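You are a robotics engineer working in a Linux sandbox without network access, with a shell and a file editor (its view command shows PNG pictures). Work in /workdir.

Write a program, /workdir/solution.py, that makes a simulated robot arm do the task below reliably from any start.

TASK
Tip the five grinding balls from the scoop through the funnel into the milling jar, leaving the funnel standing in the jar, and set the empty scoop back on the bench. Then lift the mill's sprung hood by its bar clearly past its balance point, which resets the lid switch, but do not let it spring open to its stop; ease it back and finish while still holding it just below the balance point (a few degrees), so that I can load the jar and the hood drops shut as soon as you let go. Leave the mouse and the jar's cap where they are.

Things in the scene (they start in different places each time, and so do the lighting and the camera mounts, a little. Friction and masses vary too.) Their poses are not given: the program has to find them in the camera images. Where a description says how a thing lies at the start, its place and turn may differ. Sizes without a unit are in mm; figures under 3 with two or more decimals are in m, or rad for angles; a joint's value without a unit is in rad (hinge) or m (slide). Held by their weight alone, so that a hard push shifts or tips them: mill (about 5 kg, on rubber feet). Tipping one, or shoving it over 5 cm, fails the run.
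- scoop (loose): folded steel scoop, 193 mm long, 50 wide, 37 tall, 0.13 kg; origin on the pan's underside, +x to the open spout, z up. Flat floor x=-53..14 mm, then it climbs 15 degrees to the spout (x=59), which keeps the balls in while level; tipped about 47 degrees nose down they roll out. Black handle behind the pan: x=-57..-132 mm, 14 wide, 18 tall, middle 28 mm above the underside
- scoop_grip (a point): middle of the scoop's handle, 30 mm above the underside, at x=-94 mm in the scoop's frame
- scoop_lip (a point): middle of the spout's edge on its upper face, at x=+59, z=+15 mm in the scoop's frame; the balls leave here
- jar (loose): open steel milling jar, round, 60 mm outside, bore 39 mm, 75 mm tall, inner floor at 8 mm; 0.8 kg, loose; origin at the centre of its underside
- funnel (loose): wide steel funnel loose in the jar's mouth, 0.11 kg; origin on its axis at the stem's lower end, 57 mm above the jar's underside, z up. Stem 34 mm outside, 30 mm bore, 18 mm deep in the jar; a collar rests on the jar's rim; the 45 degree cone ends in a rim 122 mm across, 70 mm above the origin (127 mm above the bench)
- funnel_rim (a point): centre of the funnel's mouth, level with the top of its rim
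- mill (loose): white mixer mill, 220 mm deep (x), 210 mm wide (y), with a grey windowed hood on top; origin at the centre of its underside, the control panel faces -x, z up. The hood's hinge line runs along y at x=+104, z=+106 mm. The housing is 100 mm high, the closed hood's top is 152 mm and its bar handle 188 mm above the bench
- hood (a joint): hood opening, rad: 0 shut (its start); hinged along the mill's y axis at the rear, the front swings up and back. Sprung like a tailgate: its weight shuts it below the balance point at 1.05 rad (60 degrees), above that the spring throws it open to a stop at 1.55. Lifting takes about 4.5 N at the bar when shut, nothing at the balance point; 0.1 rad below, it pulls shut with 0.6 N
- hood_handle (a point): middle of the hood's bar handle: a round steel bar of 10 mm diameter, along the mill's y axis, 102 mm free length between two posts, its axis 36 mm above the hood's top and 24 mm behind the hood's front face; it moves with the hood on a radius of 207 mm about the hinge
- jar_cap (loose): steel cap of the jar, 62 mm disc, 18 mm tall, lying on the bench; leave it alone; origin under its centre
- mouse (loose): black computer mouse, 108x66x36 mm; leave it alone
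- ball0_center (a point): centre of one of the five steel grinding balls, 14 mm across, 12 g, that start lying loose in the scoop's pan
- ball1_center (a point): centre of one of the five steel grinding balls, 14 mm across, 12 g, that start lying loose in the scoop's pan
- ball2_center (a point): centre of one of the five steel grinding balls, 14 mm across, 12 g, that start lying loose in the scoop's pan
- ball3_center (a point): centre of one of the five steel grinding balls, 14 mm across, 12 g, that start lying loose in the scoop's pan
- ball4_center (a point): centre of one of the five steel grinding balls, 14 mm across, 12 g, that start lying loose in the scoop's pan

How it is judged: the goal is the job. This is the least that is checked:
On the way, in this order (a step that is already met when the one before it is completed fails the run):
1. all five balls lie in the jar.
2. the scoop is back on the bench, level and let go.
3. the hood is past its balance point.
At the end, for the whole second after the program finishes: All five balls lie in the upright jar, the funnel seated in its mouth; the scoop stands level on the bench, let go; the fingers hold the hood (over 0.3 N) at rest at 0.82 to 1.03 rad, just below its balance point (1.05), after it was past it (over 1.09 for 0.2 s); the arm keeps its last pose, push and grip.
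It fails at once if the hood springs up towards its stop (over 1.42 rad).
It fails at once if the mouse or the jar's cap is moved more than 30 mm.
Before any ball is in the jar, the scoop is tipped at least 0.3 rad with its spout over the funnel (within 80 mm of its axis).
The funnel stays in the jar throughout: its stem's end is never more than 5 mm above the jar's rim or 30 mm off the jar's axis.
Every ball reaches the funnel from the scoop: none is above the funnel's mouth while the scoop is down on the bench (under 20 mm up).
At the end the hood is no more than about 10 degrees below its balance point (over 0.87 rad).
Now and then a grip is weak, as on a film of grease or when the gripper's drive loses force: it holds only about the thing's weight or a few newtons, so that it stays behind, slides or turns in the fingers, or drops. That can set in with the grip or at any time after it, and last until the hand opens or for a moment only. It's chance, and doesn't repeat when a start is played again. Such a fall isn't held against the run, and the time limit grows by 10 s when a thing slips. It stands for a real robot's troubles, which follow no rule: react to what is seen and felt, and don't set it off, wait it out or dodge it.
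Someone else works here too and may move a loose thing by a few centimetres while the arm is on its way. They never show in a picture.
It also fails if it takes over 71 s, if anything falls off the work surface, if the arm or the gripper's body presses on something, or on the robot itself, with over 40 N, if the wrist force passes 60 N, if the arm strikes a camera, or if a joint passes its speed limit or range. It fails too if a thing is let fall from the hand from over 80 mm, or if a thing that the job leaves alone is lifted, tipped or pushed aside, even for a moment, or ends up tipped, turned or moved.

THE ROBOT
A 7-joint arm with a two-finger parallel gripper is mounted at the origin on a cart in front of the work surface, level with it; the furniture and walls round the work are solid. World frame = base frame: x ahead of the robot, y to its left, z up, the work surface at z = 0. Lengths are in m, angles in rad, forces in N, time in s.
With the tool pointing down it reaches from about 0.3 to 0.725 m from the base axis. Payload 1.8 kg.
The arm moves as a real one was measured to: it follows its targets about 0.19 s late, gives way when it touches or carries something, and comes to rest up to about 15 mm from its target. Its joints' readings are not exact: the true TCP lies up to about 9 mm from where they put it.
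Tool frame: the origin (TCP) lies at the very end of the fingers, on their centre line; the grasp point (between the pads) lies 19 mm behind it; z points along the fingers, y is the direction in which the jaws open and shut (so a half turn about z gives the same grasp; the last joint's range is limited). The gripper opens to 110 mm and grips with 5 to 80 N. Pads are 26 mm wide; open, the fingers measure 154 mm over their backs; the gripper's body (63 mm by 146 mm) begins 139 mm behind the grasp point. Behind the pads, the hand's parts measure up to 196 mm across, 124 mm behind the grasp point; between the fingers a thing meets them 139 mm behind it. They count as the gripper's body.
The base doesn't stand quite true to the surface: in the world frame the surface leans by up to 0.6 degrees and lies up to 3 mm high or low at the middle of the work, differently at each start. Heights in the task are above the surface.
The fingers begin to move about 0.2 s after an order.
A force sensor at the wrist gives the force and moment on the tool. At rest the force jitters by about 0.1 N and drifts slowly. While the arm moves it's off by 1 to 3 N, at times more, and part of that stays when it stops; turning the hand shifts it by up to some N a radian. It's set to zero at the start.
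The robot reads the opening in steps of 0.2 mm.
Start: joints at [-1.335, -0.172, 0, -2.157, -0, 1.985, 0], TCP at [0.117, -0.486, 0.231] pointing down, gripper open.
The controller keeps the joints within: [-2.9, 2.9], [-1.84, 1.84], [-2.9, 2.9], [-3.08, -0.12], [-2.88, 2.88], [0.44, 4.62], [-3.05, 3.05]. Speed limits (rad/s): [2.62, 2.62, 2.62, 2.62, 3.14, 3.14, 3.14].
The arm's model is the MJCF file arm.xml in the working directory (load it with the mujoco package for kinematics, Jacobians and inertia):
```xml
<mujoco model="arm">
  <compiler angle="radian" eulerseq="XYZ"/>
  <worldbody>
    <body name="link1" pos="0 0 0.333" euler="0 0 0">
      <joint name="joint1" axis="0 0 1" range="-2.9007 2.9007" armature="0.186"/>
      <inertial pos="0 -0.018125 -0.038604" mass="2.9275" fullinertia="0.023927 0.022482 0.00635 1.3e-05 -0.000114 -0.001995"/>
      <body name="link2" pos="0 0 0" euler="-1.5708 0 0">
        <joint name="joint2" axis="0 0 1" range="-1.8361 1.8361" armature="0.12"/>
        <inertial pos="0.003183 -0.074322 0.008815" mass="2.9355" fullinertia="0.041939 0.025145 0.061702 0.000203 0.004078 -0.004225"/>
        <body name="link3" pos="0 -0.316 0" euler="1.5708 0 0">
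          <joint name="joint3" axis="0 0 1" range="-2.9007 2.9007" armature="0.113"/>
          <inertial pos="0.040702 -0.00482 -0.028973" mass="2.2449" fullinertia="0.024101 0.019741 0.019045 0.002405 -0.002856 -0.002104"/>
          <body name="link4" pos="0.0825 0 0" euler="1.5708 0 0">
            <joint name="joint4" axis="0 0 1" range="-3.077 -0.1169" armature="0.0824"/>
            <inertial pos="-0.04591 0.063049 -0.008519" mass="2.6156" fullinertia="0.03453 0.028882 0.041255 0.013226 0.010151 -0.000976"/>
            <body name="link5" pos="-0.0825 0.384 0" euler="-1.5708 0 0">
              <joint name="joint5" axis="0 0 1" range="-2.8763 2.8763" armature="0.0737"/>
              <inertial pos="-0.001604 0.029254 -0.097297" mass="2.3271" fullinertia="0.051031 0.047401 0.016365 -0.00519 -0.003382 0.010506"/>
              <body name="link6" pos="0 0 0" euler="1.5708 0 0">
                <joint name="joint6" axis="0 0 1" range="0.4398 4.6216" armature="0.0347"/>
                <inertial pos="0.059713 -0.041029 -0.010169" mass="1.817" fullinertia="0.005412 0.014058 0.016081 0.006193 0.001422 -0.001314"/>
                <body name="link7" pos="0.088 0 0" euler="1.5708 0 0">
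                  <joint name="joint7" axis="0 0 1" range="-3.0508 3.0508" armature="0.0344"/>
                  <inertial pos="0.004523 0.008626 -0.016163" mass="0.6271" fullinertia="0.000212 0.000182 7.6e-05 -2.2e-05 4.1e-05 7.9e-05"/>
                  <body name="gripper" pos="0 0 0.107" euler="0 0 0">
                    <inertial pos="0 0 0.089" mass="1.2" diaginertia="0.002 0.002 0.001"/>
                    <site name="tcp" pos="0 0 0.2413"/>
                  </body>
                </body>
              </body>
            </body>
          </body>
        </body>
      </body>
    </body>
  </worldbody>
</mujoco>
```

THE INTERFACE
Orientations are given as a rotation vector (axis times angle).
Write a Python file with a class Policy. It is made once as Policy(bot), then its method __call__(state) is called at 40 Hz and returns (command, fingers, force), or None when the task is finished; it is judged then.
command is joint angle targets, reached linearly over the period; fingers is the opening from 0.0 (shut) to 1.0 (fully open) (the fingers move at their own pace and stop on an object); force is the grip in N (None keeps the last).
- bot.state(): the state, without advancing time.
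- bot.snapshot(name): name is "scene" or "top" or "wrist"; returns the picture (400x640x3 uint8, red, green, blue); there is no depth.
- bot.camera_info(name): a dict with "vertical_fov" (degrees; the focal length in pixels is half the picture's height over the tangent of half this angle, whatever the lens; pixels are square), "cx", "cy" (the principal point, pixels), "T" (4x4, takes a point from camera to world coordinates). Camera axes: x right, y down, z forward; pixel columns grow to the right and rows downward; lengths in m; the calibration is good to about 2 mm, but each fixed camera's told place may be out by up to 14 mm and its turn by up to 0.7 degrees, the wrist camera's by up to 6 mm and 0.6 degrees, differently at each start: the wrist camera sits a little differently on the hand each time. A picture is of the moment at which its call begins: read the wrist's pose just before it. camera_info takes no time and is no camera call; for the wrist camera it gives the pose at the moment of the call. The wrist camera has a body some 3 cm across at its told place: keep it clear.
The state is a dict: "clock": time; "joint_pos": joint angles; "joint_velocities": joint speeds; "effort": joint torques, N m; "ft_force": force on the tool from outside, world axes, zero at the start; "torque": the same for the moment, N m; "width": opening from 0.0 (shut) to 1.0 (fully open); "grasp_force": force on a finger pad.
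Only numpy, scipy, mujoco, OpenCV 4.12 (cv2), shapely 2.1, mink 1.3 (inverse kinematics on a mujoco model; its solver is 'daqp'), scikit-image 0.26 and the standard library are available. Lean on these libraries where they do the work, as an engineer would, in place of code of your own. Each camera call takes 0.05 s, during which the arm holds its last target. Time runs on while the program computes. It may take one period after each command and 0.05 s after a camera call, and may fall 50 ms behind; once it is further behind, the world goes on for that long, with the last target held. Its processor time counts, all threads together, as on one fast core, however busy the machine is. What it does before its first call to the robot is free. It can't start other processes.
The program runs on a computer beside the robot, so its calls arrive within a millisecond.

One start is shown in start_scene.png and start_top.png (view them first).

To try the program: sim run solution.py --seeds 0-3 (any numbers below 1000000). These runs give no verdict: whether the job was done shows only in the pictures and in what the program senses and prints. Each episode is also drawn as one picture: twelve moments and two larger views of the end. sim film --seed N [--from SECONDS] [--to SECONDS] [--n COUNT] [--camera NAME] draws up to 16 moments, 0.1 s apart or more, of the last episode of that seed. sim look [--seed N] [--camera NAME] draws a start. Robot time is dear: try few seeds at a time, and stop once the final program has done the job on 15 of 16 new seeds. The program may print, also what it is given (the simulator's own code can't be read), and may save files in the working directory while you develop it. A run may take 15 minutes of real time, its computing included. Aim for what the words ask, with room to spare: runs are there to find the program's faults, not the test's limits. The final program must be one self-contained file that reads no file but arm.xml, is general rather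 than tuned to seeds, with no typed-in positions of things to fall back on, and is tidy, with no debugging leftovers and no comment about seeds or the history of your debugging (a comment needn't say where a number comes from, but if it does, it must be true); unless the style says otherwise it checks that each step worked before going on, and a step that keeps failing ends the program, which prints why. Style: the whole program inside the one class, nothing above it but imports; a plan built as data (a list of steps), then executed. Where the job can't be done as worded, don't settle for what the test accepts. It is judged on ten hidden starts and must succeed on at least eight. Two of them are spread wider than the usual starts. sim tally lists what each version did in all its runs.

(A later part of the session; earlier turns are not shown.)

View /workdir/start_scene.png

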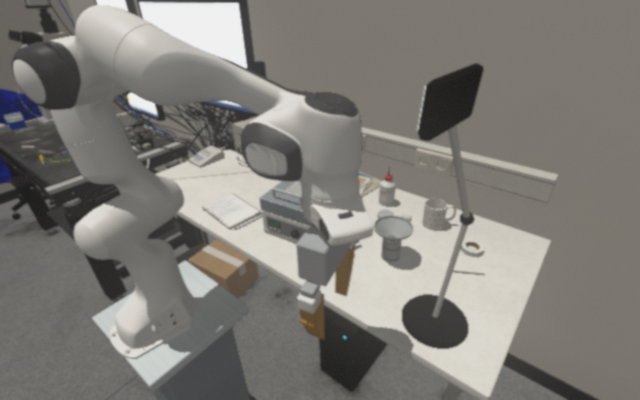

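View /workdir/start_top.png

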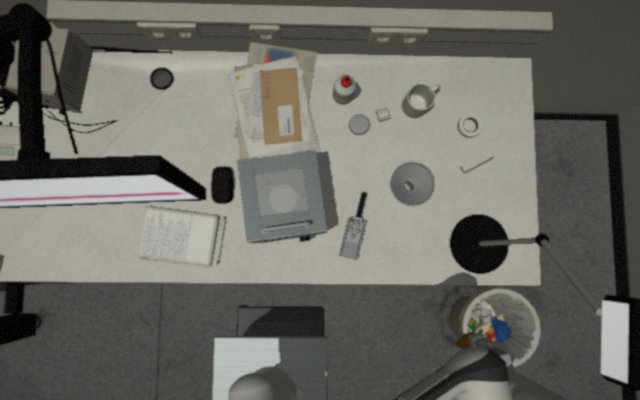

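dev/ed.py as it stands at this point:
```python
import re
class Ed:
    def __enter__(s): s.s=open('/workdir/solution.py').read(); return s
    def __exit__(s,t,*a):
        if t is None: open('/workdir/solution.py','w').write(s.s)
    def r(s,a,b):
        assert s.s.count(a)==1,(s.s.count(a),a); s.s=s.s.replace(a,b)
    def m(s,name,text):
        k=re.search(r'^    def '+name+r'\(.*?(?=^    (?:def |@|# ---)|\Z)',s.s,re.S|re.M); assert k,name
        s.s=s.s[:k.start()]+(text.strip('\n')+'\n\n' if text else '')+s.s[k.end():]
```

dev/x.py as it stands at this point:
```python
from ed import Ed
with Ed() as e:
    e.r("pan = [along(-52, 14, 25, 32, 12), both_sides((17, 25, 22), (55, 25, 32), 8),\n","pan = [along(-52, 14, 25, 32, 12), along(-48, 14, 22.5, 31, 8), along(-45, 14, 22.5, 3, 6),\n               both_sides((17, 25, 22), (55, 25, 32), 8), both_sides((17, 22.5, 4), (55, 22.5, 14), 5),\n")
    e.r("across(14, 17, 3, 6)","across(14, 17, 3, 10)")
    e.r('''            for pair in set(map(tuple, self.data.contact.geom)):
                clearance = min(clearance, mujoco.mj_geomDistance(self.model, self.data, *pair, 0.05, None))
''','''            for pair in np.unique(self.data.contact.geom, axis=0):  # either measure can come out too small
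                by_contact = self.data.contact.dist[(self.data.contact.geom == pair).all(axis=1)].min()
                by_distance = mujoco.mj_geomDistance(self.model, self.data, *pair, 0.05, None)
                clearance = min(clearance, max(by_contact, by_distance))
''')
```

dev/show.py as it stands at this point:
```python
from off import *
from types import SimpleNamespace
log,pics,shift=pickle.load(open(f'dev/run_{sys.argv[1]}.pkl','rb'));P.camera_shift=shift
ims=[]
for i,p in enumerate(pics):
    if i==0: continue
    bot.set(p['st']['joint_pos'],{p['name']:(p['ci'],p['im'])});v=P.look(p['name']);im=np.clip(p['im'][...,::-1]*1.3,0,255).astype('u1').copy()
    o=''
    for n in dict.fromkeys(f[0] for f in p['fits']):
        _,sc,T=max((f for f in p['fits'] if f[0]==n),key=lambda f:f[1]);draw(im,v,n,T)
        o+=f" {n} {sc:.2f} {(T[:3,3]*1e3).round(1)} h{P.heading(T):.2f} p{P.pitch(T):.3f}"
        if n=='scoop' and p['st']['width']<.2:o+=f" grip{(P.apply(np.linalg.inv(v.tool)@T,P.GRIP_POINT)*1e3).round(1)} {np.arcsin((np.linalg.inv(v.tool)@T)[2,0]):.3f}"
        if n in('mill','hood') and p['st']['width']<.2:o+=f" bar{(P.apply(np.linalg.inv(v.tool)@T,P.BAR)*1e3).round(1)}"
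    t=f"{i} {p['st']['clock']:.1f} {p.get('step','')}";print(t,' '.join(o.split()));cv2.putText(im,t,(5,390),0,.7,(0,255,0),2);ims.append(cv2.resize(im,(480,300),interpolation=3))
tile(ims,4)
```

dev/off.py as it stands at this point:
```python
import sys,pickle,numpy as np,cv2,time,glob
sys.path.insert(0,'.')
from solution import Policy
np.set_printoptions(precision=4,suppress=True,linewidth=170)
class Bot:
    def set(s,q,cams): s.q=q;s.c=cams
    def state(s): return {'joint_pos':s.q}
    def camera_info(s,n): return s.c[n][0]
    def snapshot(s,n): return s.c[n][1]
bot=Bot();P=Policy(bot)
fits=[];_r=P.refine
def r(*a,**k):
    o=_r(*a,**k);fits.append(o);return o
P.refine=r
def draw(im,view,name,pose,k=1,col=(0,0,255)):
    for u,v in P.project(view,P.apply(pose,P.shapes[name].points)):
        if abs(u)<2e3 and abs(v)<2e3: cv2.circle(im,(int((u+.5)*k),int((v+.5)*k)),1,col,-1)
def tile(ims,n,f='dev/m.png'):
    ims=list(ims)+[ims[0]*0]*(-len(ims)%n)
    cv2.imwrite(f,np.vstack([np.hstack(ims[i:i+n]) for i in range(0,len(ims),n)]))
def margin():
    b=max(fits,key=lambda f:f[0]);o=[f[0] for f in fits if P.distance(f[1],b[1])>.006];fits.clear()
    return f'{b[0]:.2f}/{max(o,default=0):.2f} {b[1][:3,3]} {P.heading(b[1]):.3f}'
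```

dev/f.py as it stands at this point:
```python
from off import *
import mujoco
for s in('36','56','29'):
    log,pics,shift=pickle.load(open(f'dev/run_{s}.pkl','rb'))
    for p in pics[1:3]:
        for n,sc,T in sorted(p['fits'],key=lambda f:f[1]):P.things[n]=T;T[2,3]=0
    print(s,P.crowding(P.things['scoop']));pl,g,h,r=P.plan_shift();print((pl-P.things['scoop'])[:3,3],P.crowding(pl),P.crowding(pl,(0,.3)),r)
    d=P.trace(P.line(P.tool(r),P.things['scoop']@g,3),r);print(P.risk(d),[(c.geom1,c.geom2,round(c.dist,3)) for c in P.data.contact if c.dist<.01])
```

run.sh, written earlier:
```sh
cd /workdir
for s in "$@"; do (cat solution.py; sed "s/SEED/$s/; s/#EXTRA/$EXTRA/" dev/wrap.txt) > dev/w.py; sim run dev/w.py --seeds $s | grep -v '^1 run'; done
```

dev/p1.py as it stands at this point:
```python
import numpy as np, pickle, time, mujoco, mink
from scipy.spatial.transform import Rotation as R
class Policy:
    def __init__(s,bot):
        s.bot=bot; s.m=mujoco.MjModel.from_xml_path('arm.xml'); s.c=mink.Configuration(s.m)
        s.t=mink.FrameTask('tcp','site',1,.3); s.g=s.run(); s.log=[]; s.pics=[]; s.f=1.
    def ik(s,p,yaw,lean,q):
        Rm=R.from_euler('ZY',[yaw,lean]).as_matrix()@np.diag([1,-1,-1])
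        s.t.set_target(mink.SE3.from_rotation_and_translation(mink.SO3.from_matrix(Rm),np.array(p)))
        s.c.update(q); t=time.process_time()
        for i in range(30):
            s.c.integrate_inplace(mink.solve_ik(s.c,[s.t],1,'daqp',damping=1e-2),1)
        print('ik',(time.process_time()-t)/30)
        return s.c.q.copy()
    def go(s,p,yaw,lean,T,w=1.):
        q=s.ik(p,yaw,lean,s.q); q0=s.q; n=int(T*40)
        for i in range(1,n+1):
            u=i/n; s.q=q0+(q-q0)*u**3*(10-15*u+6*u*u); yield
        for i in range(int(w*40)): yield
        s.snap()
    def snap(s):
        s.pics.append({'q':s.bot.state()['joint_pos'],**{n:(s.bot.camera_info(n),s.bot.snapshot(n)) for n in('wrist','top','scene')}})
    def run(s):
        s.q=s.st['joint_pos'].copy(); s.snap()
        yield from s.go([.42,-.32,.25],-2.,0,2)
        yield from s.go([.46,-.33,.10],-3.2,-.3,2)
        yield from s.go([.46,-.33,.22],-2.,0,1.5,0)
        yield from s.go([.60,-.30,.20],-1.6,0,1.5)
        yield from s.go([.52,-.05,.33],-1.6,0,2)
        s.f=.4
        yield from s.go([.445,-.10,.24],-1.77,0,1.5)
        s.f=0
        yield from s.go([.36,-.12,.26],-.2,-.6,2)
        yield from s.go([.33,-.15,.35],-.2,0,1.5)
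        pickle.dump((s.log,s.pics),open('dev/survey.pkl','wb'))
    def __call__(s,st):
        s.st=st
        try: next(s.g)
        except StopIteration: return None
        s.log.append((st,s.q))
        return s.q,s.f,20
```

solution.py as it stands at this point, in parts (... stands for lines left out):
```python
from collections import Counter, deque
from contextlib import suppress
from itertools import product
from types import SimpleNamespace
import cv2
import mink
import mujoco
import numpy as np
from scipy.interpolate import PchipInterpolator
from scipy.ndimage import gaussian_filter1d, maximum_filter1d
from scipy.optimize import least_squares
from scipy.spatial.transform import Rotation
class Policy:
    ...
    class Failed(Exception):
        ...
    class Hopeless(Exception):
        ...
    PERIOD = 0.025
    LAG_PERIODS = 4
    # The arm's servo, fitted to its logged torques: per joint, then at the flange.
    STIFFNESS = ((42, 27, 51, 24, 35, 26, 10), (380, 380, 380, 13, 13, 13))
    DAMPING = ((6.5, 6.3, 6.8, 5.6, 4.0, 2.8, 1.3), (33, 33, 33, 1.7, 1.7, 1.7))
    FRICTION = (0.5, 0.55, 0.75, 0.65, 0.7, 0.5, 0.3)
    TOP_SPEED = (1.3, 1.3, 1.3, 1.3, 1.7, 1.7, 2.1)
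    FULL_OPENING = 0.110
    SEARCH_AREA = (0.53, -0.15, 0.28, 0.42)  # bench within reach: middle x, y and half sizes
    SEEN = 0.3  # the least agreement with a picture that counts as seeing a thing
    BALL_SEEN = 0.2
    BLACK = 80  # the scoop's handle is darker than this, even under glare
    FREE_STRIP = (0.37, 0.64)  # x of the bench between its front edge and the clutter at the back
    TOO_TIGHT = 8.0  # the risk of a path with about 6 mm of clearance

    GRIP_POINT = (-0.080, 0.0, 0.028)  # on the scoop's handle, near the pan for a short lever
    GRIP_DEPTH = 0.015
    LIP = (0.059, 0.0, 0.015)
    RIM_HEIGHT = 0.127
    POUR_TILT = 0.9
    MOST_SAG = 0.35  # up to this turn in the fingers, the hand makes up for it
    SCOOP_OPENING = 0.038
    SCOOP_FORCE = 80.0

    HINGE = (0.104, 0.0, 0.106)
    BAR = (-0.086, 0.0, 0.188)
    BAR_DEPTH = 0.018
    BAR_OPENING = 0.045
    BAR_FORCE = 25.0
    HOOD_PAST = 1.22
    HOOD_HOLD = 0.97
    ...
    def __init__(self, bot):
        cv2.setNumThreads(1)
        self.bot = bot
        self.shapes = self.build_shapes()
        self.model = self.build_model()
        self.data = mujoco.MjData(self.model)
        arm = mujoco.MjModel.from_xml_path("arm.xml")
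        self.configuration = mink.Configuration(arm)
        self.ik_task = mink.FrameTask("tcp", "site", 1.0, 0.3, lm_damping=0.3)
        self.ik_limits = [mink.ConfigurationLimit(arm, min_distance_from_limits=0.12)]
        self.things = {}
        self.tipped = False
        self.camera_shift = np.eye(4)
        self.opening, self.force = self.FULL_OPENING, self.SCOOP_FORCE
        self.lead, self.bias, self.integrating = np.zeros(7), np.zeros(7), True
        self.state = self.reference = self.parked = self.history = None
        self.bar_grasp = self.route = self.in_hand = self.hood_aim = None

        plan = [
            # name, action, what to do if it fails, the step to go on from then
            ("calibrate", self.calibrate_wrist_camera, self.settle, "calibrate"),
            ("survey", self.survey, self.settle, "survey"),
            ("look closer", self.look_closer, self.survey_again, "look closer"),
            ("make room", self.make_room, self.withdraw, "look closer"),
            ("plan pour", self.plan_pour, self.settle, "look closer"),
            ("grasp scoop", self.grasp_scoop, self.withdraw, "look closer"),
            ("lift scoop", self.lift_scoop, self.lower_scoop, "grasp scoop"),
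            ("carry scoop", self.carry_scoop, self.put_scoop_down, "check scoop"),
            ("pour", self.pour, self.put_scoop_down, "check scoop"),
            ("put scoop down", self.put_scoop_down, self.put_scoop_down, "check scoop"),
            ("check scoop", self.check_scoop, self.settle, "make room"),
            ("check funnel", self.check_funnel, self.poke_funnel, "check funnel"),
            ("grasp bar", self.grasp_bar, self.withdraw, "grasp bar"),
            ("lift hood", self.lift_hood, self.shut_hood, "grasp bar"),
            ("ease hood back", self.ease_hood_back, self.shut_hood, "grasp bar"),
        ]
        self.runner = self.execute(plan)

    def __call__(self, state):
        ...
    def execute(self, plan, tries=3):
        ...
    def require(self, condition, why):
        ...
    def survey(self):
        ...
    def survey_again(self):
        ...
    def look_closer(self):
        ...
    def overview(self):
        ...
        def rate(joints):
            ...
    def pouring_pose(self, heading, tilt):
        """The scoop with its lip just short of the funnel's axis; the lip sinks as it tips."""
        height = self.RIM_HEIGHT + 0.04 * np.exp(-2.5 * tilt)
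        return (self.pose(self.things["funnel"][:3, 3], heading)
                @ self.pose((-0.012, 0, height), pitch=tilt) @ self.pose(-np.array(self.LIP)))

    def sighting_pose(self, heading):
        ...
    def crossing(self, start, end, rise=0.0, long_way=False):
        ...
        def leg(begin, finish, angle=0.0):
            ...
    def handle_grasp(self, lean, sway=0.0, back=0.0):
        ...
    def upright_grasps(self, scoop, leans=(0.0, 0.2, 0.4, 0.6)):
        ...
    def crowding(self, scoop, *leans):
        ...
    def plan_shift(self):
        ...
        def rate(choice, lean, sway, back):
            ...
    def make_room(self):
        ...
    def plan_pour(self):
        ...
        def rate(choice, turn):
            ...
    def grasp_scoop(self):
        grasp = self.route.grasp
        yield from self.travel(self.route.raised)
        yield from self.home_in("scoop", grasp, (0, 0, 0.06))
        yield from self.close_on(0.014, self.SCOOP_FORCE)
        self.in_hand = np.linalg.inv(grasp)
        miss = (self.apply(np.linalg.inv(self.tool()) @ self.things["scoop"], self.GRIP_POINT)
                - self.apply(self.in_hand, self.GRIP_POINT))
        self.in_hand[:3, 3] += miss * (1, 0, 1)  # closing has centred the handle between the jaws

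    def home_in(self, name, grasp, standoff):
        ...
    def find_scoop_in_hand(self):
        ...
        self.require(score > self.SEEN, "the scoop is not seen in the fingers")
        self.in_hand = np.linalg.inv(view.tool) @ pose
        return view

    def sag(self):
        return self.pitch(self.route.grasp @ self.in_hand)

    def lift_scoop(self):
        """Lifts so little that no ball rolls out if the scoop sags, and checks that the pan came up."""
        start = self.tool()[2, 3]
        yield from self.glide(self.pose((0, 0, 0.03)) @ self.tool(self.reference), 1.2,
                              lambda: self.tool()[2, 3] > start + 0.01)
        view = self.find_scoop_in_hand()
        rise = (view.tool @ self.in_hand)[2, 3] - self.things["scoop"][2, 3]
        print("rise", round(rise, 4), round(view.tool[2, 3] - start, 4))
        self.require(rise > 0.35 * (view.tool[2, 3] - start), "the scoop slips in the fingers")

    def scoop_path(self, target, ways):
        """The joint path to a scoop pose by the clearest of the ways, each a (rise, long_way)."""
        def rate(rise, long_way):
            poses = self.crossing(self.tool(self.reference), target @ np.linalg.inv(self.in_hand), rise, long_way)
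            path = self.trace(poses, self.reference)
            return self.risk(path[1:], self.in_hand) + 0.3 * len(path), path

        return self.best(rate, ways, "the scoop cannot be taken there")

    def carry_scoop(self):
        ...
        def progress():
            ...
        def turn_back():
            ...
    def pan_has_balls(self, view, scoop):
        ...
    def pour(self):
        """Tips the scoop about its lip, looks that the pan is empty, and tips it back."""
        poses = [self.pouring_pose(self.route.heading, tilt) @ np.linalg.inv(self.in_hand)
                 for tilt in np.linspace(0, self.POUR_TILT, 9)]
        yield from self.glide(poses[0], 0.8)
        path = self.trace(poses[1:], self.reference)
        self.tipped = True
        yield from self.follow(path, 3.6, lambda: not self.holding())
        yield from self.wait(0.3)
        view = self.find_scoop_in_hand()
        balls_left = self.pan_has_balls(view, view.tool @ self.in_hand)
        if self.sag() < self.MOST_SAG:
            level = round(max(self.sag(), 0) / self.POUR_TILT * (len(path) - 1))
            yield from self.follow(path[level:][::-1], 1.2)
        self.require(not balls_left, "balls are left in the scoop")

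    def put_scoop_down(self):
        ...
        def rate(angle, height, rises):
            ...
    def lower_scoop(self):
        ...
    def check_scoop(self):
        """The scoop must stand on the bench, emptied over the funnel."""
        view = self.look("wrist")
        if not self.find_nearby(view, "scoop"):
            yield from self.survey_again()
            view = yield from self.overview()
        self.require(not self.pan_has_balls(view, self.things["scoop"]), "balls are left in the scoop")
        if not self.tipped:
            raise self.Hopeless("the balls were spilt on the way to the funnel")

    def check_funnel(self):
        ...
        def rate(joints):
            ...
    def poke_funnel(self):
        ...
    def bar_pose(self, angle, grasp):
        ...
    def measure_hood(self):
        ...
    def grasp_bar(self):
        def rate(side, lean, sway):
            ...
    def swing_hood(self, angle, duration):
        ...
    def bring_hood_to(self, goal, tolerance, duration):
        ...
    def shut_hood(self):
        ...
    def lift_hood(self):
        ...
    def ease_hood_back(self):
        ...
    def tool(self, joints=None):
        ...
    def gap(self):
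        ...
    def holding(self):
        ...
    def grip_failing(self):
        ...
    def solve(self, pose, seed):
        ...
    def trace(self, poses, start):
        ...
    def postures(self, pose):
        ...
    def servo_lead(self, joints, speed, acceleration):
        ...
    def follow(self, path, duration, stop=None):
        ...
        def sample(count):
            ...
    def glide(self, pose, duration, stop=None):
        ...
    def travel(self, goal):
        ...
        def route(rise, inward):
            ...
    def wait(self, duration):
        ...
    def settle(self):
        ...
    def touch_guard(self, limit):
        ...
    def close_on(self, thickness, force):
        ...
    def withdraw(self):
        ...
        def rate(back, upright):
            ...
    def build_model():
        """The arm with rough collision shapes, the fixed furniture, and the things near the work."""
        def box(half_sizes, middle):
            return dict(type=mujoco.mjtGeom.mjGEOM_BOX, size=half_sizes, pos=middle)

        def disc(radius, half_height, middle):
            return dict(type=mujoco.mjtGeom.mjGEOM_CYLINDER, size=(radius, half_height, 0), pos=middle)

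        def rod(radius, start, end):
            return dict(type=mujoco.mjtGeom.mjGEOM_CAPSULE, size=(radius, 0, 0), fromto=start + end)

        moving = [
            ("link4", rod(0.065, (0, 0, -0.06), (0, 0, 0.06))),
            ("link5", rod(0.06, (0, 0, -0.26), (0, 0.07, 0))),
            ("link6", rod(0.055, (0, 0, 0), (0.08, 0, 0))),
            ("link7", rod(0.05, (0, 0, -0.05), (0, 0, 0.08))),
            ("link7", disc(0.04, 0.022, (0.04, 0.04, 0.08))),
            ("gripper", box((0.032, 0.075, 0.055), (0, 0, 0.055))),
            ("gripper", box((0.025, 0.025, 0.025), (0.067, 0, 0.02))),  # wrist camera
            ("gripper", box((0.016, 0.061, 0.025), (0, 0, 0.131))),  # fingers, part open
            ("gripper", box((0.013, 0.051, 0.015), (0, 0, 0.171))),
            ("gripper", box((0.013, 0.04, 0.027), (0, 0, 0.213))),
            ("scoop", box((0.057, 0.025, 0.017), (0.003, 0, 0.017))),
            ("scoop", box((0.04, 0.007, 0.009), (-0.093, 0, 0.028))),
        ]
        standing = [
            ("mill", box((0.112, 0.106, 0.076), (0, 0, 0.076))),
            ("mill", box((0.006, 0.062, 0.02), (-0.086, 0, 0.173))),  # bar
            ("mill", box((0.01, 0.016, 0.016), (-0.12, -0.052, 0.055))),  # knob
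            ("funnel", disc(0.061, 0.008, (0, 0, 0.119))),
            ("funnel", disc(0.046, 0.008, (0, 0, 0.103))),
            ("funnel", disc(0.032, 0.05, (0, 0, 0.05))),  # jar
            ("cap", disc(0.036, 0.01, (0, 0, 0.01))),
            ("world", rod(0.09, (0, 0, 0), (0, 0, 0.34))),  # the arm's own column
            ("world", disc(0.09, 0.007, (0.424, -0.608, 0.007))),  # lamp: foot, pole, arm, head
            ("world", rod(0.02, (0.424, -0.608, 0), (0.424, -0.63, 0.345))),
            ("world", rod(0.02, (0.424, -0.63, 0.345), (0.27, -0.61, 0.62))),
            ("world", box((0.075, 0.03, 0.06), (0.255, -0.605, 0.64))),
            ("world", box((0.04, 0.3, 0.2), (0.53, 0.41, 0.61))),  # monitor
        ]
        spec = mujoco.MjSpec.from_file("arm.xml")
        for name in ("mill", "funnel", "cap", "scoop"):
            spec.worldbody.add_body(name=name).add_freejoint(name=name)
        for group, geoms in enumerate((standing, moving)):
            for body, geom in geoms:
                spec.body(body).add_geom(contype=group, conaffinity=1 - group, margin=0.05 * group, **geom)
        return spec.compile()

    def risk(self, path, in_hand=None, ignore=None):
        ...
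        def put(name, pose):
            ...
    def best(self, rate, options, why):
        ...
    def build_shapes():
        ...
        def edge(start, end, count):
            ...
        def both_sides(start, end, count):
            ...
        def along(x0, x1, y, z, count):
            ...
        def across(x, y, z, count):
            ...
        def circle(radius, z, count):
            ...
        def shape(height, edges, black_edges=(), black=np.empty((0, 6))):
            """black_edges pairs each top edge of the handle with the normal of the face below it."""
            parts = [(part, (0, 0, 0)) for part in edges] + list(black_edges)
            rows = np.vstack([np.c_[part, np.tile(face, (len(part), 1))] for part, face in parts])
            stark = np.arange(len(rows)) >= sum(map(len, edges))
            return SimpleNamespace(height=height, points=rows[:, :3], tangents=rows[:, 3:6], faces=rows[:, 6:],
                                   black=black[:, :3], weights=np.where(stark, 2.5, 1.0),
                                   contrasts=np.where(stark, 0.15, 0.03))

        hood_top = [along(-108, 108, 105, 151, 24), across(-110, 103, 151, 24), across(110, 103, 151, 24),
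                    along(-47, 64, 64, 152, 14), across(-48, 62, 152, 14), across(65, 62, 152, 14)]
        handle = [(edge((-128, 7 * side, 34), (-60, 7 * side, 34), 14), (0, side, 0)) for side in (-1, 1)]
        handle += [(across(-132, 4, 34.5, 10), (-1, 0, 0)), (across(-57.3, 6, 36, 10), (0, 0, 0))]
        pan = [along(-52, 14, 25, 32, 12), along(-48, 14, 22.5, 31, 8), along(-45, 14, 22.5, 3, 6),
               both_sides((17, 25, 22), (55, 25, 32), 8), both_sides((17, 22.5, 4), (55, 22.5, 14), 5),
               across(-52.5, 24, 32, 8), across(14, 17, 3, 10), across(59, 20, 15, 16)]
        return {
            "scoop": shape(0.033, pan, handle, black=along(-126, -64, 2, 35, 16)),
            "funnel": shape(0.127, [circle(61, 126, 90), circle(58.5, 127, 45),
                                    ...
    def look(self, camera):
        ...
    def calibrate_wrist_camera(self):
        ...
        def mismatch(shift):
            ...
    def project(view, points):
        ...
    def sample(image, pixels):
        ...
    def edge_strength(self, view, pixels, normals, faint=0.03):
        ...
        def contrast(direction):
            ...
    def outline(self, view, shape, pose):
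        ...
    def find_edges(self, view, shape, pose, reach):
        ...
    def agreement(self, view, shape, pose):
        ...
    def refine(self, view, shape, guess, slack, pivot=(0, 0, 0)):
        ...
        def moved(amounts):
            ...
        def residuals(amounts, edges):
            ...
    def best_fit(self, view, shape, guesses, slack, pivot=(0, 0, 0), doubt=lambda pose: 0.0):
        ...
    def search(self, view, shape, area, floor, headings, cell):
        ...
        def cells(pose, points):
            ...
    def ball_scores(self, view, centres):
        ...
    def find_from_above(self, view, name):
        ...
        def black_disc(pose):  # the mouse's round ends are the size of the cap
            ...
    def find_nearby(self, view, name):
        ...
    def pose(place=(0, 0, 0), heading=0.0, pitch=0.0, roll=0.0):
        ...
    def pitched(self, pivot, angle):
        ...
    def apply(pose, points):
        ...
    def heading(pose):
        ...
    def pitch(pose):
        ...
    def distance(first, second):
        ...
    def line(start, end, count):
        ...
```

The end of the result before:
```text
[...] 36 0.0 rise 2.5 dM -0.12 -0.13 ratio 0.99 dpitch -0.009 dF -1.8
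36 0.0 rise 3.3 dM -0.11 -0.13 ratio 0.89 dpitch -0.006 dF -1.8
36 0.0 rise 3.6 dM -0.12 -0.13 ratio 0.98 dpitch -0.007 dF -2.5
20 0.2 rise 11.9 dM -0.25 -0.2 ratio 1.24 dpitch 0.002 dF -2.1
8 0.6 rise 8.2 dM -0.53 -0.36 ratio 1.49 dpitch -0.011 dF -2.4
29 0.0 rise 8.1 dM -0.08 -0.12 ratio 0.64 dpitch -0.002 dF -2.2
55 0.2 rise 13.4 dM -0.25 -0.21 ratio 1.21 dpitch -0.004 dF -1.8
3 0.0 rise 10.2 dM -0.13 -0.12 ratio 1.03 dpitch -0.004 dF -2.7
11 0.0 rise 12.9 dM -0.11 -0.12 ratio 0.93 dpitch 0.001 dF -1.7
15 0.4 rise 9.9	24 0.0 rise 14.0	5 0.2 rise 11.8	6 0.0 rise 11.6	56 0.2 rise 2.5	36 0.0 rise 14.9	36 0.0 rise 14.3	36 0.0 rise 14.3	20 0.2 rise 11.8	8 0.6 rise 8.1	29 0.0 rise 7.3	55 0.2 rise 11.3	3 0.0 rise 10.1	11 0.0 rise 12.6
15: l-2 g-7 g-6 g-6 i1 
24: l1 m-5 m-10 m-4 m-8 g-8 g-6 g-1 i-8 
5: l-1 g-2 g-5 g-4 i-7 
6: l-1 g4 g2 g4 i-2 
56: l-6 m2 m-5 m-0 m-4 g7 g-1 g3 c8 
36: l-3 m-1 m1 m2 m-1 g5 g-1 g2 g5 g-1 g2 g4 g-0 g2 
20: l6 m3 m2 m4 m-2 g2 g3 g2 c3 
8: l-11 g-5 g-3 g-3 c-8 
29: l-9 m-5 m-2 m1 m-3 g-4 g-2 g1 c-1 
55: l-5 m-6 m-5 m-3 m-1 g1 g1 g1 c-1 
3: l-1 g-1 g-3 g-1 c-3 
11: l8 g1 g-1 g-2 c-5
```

```bash
cd /workdir; export OMP_NUM_THREADS=1; cat > dev/x.py <<'E'
from ed import Ed
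with Ed() as e:
    e.r('''(0, 0, 0.06))
        yield from self.close_on''','''(0, 0, 0.06))
        self.unloaded_torque = self.state["torque"]
        yield from self.close_on''')
    e.r("self.hood_aim = None","self.unloaded_torque = self.hood_aim = None")
    e.m('lift_scoop','''
    def lift_scoop(self):
        """Lifts so little that no ball rolls out if the scoop sags; the pan must be seen or felt to come up."""
        start, scoop = self.tool()[2, 3], self.things["scoop"]
        yield from self.glide(self.pose((0, 0, 0.03)) @ self.tool(self.reference), 1.2,
                              lambda: self.tool()[2, 3] > start + 0.01 or self.grip_failing())
        self.require(not self.grip_failing(), "the grip gave way")
        view = self.find_scoop_in_hand()
        seen = ((view.tool @ self.in_hand)[2, 3] - scoop[2, 3]) / (view.tool[2, 3] - start)
        lever = self.apply(scoop, self.LOAD_CENTRE) - self.apply(view.tool, self.FLANGE)
        jaw_axis = view.tool[:3, 1]
        felt = (self.state["torque"] - self.unloaded_torque) @ jaw_axis / (np.cross(lever, self.LOAD) @ jaw_axis)
        print("rise", round(seen, 2), round(felt, 2))
        self.require(felt > 0.6 or (felt > 0.25 and seen > 0.5), "the scoop slips in the fingers")
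''')
    e.r("    RIM_HEIGHT =","    LOAD = (0.0, 0.0, -1.86)  # weight of scoop and balls\n    LOAD_CENTRE = (-0.015, 0.0, 0.02)\n    RIM_HEIGHT =")
    e.r("    SEARCH_AREA =","    FLANGE = (0.0, 0.0, -0.2413)\n    SEARCH_AREA =")
    e.r("self.tipped = False","self.tipped = self.emptied = False")
    e.r("balls_left = self.pan_has_balls(","self.emptied = not self.pan_has_balls(")
    e.r("self.require(not balls_left,","self.require(self.emptied,")
    e.r("self.require(not self.pan_has_balls(view, self.things","self.require(self.emptied or not self.pan_has_balls(view, self.things")
E
python dev/x.py
python - <<'E'
s=open('/workdir/dev/wrap.txt').read()
s=s.replace("        s.log.append(","""        W=WEAK
        if W and o is not None:
            if s.step==W[0] and not hasattr(s,'t0'): s.t0=st['clock'];s.over=False
            if hasattr(s,'t0') and not s.over and st['clock']>s.t0+W[1]:
                if o[1]>0 or st['clock']>s.t0+W[1]+W[3]: s.over=True
                else: o=(o[0],o[1],W[2])
        s.log.append(""")
open('/workdir/dev/wrap.txt','w').write(s)
E
sed -i 's|s/#EXTRA/$EXTRA/|s/#EXTRA/$EXTRA/; s/WEAK/${WEAK:-None}/|' dev/run.sh
WEAK="('carry scoop',0.9,28,99)" bash dev/run.sh 16; WEAK="('put scoop down',1.2,8,99)" EXTRA="s.opening=.11;yield from s.wait(2)" bash dev/run.sh 10;  python dev/show.py 16; cp dev/m.png dev/a.png; python dev/show.py 10
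```

```text
seed 16: ran (55.19 s, 4.64 s of it while the program computed)
  peaks (forces smoothed over 0.04 s; joint_speed as a share of its limit): {'wrist_N': 6.86, 'joint_speed': 0.63}; upsets: ['mill was moved 20 mm at 41.9 s']
  printed:
    rise 0.95 1.26
    touched True 0.0149
    carry scoop: the grip gave way
    pan 0.32
    check scoop: balls are left in the scoop
    rise 0.96 1.33
    pan 0.01
    touched True 0.0142
    jam 0.01
    hood 0.764 0.76 0.61
    hood 1.224 1.211 0.61
    hood 0.985 0.973 0.64
    END ease hood back 53.9
seed 16 drawn, picture: /workdir/pics/film_22_16.png
seed 10: ran (48.49 s, 3.52 s of it while the program computed)
  peaks (forces smoothed over 0.04 s; joint_speed as a share of its limit): {'wrist_N': 5.76, 'joint_speed': 0.63}
  printed:
    rise 0.89 1.2
    pan 0.03
    touched True 0.0127
    jam 0.0
    hood 0.754 0.735 0.62
    hood 1.218 1.206 0.6
    hood 0.984 0.977 0.57
    END ease hood back 45.2
seed 10 drawn, picture: /workdir/pics/film_23_10.png
1 0.1 survey scoop 0.62 [ 429.4 -287.7 0. ] h0.68 p-0.000 funnel 0.74 [ 575. -324.7 0. ] h0.00 p-0.000 mill 0.58 [504.2 -48.4 0. ] h0.31 p-0.000 cap 0.67 [ 726.5 -195.7 0. ] h0.00 p-0.000
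2 3.5 look closer funnel 0.61 [ 587.6 -324.3 -2.5] h0.00 p-0.000 scoop 0.64 [ 439.8 -287.3 5.3] h0.67 p-0.000
3 6.9 grasp scoop scoop 0.65 [ 432.6 -289.1 0.6] h0.67 p-0.000
4 8.4 grasp scoop scoop 0.65 [ 433. -286.3 1.6] h0.68 p-0.000
5 10.0 grasp scoop scoop 0.67 [ 433.4 -284.9 1.6] h0.68 p-0.000
6 11.7 lift scoop scoop 0.67 [ 435.1 -287.1 12. ] h0.68 p0.015 grip[ 1.9 -0.4 -14. ] 0.411
7 16.6 check scoop scoop 0.65 [ 432.1 -290.5 -0.2] h0.66 p-0.000
8 18.9 grasp scoop scoop 0.64 [ 433.1 -289.1 0.9] h0.66 p-0.000
9 20.3 grasp scoop scoop 0.65 [ 433.6 -286.2 0.8] h0.67 p-0.000
10 21.9 grasp scoop scoop 0.66 [ 433.9 -284.8 1.5] h0.67 p-0.000
11 23.7 lift scoop scoop 0.65 [ 433.9 -285.8 11.2] h0.67 p0.010 grip[ 1.1 -0.3 -14.4] 0.408
12 26.2 carry scoop scoop 0.67 [ 563.3 -342.5 153.7] h0.67 p-0.102 grip[ 0.6 -0.4 -12.8] 0.401 funnel 0.62 [ 582.8 -323.3 -7. ] h0.00 p-0.000
13 31.4 pour scoop 0.54 [ 532.3 -362.9 159.7] h0.66 p0.967 grip[ 1.3 -0.4 -14.1] 0.473
14 32.9 put scoop down scoop 0.65 [ 522. -367.4 136.7] h0.67 p0.191 grip[ 0.8 -0.2 -13.9] 0.467
15 35.3 put scoop down scoop 0.64 [ 431.3 -284. 32.2] h0.67 p0.005 grip[ 1. -0.4 -14.2] 0.472
16 38.7 check scoop scoop 0.64 [ 434.8 -290.2 0.3] h0.67 p-0.000
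17 40.6 check funnel funnel 0.73 [ 583.7 -325.4 -8. ] h0.00 p-0.000
18 42.8 grasp bar mill 0.58 [536.5 -53.3 1.1] h0.29 p-0.000
19 44.0 grasp bar mill 0.56 [537.2 -54.3 -1.5] h0.29 p-0.000
20 45.5 grasp bar mill 0.60 [536.1 -51.3 1.7] h0.29 p-0.000
21 49.2 lift hood hood 0.61 [495.2 -65.6 102.9] h0.26 p0.760 bar[ 3. 0.6 -17.1]
22 51.2 lift hood hood 0.61 [507.6 -59.4 167.8] h0.21 p1.211 bar[ 3.7 -0.4 -16.6]
23 53.5 ease hood back hood 0.64 [497.7 -63.8 134. ] h0.25 p0.973 bar[ 3.4 -0.4 -16.5]
1 0.1 survey scoop 0.64 [ 424.2 -386.4 0. ] h-0.92 p-0.000 funnel 0.63 [ 580.4 -321.6 0. ] h0.00 p-0.000 mill 0.57 [530.1 -37.5 0. ] h-0.05 p-0.000 cap 0.78 [ 708.3 -250.2 0. ] h0.00 p-0.000
2 3.4 look closer funnel 0.62 [ 591. -339.3 -7.8] h0.00 p-0.000 scoop 0.65 [ 427.1 -404.4 -9.6] h-0.91 p-0.000
3 5.9 grasp scoop scoop 0.65 [ 430.1 -398.3 3.6] h-0.90 p-0.000
4 7.3 grasp scoop scoop 0.66 [ 430.5 -395.4 3.8] h-0.90 p-0.000
5 8.8 grasp scoop scoop 0.65 [ 429.8 -391.9 5.3] h-0.90 p-0.000
6 10.6 lift scoop scoop 0.70 [ 431.8 -389.4 14.9] h-0.89 p-0.013 grip[ -3.3 0.2 -14.6] 0.375
7 14.8 carry scoop scoop 0.68 [ 565.9 -356. 151. ] h0.59 p-0.093 grip[ -3.3 -0.2 -14.5] 0.376 funnel 0.73 [ 580.4 -336.9 -6.2] h0.00 p-0.000
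8 20.0 pour scoop 0.59 [ 527.3 -373.5 159.8] h0.59 p0.964 grip[ -2.9 0.1 -15. ] 0.446
9 21.4 put scoop down scoop 0.71 [ 519.6 -374.6 136.2] h0.59 p0.086 grip[ -3.2 -0.2 -14.6] 0.446
10 25.4 put scoop down scoop 0.69 [ 428.6 -390.4 32.5] h-0.90 p0.030 grip[ -3.2 0.3 -14.7] 0.472
11 30.2 check scoop scoop 0.65 [ 434.9 -401.1 1.1] h-0.91 p-0.000
12 32.1 check funnel funnel 0.65 [ 586.2 -337.4 -1.4] h0.00 p-0.000
13 34.2 grasp bar mill 0.75 [538.2 -51.2 3.7] h-0.05 p-0.000
14 35.3 grasp bar mill 0.72 [538.3 -51.2 3.7] h-0.05 p-0.000
15 36.8 grasp bar mill 0.65 [537.4 -49.7 3.9] h-0.05 p-0.000
16 40.5 lift hood hood 0.62 [495.3 -50.2 101.2] h-0.06 p0.735 bar[ -0.5 0.3 -14.4]
17 42.5 lift hood hood 0.60 [507.7 -49.9 169.7] h-0.09 p1.206 bar[ -0.8 0.2 -15.3]
18 44.8 ease hood back hood 0.57 [496.9 -50.4 137.9] h-0.07 p0.977 bar[ -0.9 -0.7 -16. ]
```

```bash
cd /workdir; export OMP_NUM_THREADS=1; sim film --seed 10 --from 44.8 --to 47.2 --n 8 --camera scene; cat > dev/f.py <<'E'
from off import *
base=P.shapes['funnel'].points.copy();V=[]
for s in '15 24 5 6 56 20 8 29 55 3 11 16 10'.split():
    log,pics,shift=pickle.load(open(f'dev/run_{s}.pkl','rb'));P.camera_shift=shift
    for p in pics:
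        f=[f for f in p['fits'] if f[0]=='funnel']
        if f and p['name']=='wrist':
            bot.set(p['st']['joint_pos'],{p['name']:(p['ci'],p['im'])});V.append((P.look('wrist'),max(f,key=lambda f:f[1])[2]))
for ro,ri in((61,58.5),(60.5,57.5),(60,57.5),(60,57),(59.5,57)):
    q=base.copy();q[:90,:2]*=ro/61;q[90:135,:2]*=ri/58.5;P.shapes['funnel'].points=q;o=[]
    for v,T in V:
        P.things['funnel']=T;fits.clear();P.find_nearby(v,'funnel');o.append((P.things['funnel'][2,3]*1e3,max(f[0] for f in fits)))
    print(ro,ri,np.mean(o,0),np.std(o,0))
E
python dev/f.py; ls -t pics | head -1
```

```text
picture: /workdir/pics/part_1_10.png
61 58.5 [-6.7001  0.6049] [4.2417 0.1273]
60.5 57.5 [-4.7966  0.6179] [4.0158 0.1392]
60 57.5 [-2.3563  0.6141] [4.3333 0.1348]
60 57 [-2.1805  0.6164] [4.3375 0.1407]
59.5 57 [-0.6718  0.6154] [4.3657 0.134 ]
part_1_10.png
```

View /workdir/pics/part_1_10.png

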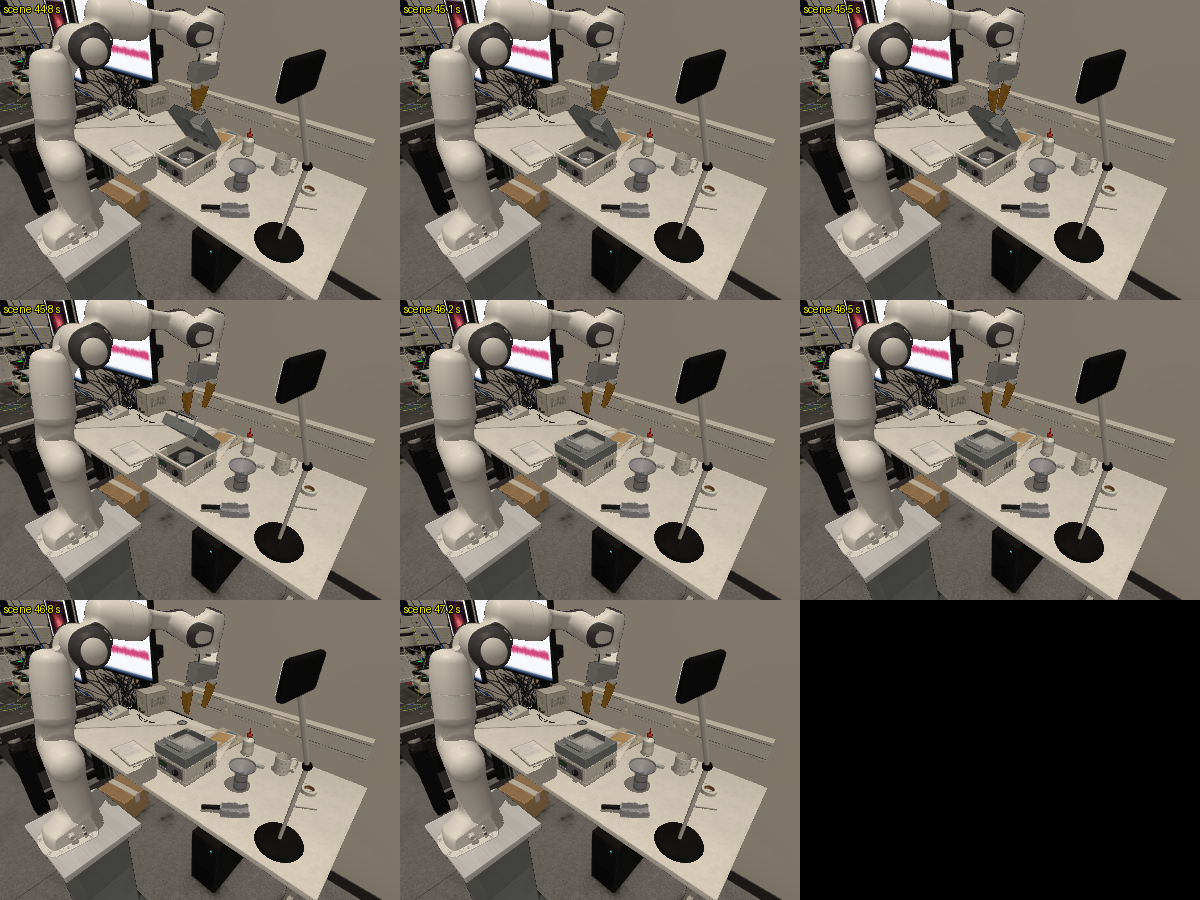

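```bash
cd /workdir; export OMP_NUM_THREADS=1; cat > dev/x.py <<'E'
from ed import Ed
with Ed() as e:
    e.r("circle(61, 126, 90), circle(58.5, 127, 45)","circle(60, 126, 90), circle(57.3, 127, 45)")
    e.r("0.04 * np.exp","0.043 * np.exp")
    e.r("BALL_SEEN = 0.2","BALL_SEEN = 0.15")
E
python dev/x.py; (cat solution.py; sed "s/SEED/13/; s/WEAK/('pour',1.2,5,99)/" dev/wrap.txt; cat <<'E'
_Q=Policy
class Policy(_Q):
    poked=dropped=False
    def check_funnel(s):
        yield from super().check_funnel()
        if not s.poked: s.poked=True; raise s.Failed('forced')
    def __call__(s,st):
        o=super().__call__(st)
        if o and s.step=='lift hood':
            if not s.dropped: s.dropped=st['clock']
            if 1.0<st['clock']-s.dropped<1.4: o=(o[0],.2,o[2])
        return o
E
) > dev/w.py; sim run dev/w.py --seeds 13; python dev/show.py 13
```

View /workdir/dev/m.png

```text
seed 13: ran (57.71 s, 4.21 s of it while the program computed)
  peaks (forces smoothed over 0.04 s; joint_speed as a share of its limit): {'wrist_N': 10.55, 'joint_speed': 0.64}; upsets: ['mill was moved 32 mm at 44.4 s']
  printed:
    lift scoop: the grip gave way
    touched True 0.0025
    rise 0.82 1.27
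    pan 0.03
    touched True 0.0138
    jam 0.01
    check funnel: forced
    jam 0.0
    hood 0.74 0.705 0.66
    hood 1.218 1.203 0.62
    hood 0.974 0.948 0.67
    END ease hood back 56.4
seed 13 drawn, picture: /workdir/pics/film_24_13.png
1 run
1 0.1 survey scoop 0.59 [ 481.4 -308.5 0. ] h1.13 p-0.000 funnel 0.64 [ 614.7 -308.6 0. ] h0.00 p-0.000 mill 0.69 [540.1 -14.5 0. ] h0.18 p-0.000 cap 0.64 [ 787.8 -234.5 0. ] h0.00 p-0.000
2 3.5 look closer funnel 0.69 [ 606.1 -328.6 -5.3] h0.00 p-0.000 scoop 0.67 [ 472.1 -332.9 3.3] h1.10 p-0.000
3 6.8 grasp scoop scoop 0.62 [ 469.2 -332.4 -1.3] h1.10 p-0.000
4 8.3 grasp scoop scoop 0.61 [ 468.4 -330.5 -1.6] h1.11 p-0.000
5 9.9 grasp scoop scoop 0.66 [ 468.3 -329.2 -0.2] h1.11 p-0.000
6 14.8 grasp scoop scoop 0.61 [ 469.5 -332.5 -1.4] h1.10 p-0.000
7 16.2 grasp scoop scoop 0.61 [ 469.3 -330.3 -0.7] h1.11 p-0.000
8 17.8 grasp scoop scoop 0.64 [ 469. -329. 0.2] h1.11 p-0.000
9 19.6 lift scoop scoop 0.62 [ 470. -328.7 8.8] h1.12 p0.023 grip[ 1. -0.3 -14.7] 0.224
10 22.2 carry scoop scoop 0.68 [ 583. -349. 154.3] h0.80 p-0.088 grip[ 0.5 -0.4 -13.7] 0.233 funnel 0.69 [ 600.7 -327.6 -2.1] h0.00 p-0.000
11 27.4 pour scoop 0.45 [ 540.6 -389.9 161.7] h0.79 p1.232 grip[ 0.9 -0.2 -14.8] 0.570
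12 27.5 put scoop down scoop 0.48 [ 542.9 -387.7 161.2] h0.78 p1.185 grip[ 0.6 -0.2 -13.8] 0.523
13 30.6 put scoop down scoop 0.62 [ 468.8 -331.1 26.5] h1.11 p0.047 grip[ -0.1 -0.1 -12.5] 0.574
14 36.0 check scoop scoop 0.59 [ 471.4 -330.6 -1.3] h1.11 p-0.000
15 37.9 check funnel funnel 0.63 [ 603.8 -329.5 0.4] h0.00 p-0.000
16 38.0 check funnel funnel 0.63 [ 603.8 -329.5 0.4] h0.00 p-0.000
17 43.0 check funnel funnel 0.63 [ 603.6 -329.4 0.1] h0.00 p-0.000
18 45.3 grasp bar mill 0.65 [515.6 -60.9 1. ] h0.17 p-0.000
19 46.4 grasp bar mill 0.69 [515.5 -61.2 -0.1] h0.17 p-0.000
20 48.0 grasp bar mill 0.68 [514.8 -59.6 0.1] h0.17 p-0.000
21 51.7 lift hood hood 0.66 [474. -67.7 92.2] h0.16 p0.705 bar[ 0.4 -0.7 -6.8]
22 53.7 lift hood hood 0.62 [485.3 -63.8 164. ] h0.13 p1.203 bar[ 1.2 -1.3 -9. ]
23 56.0 ease hood back hood 0.67 [475.1 -66.4 127.4] h0.15 p0.948 bar[ 1. -1.4 -8.1]
```

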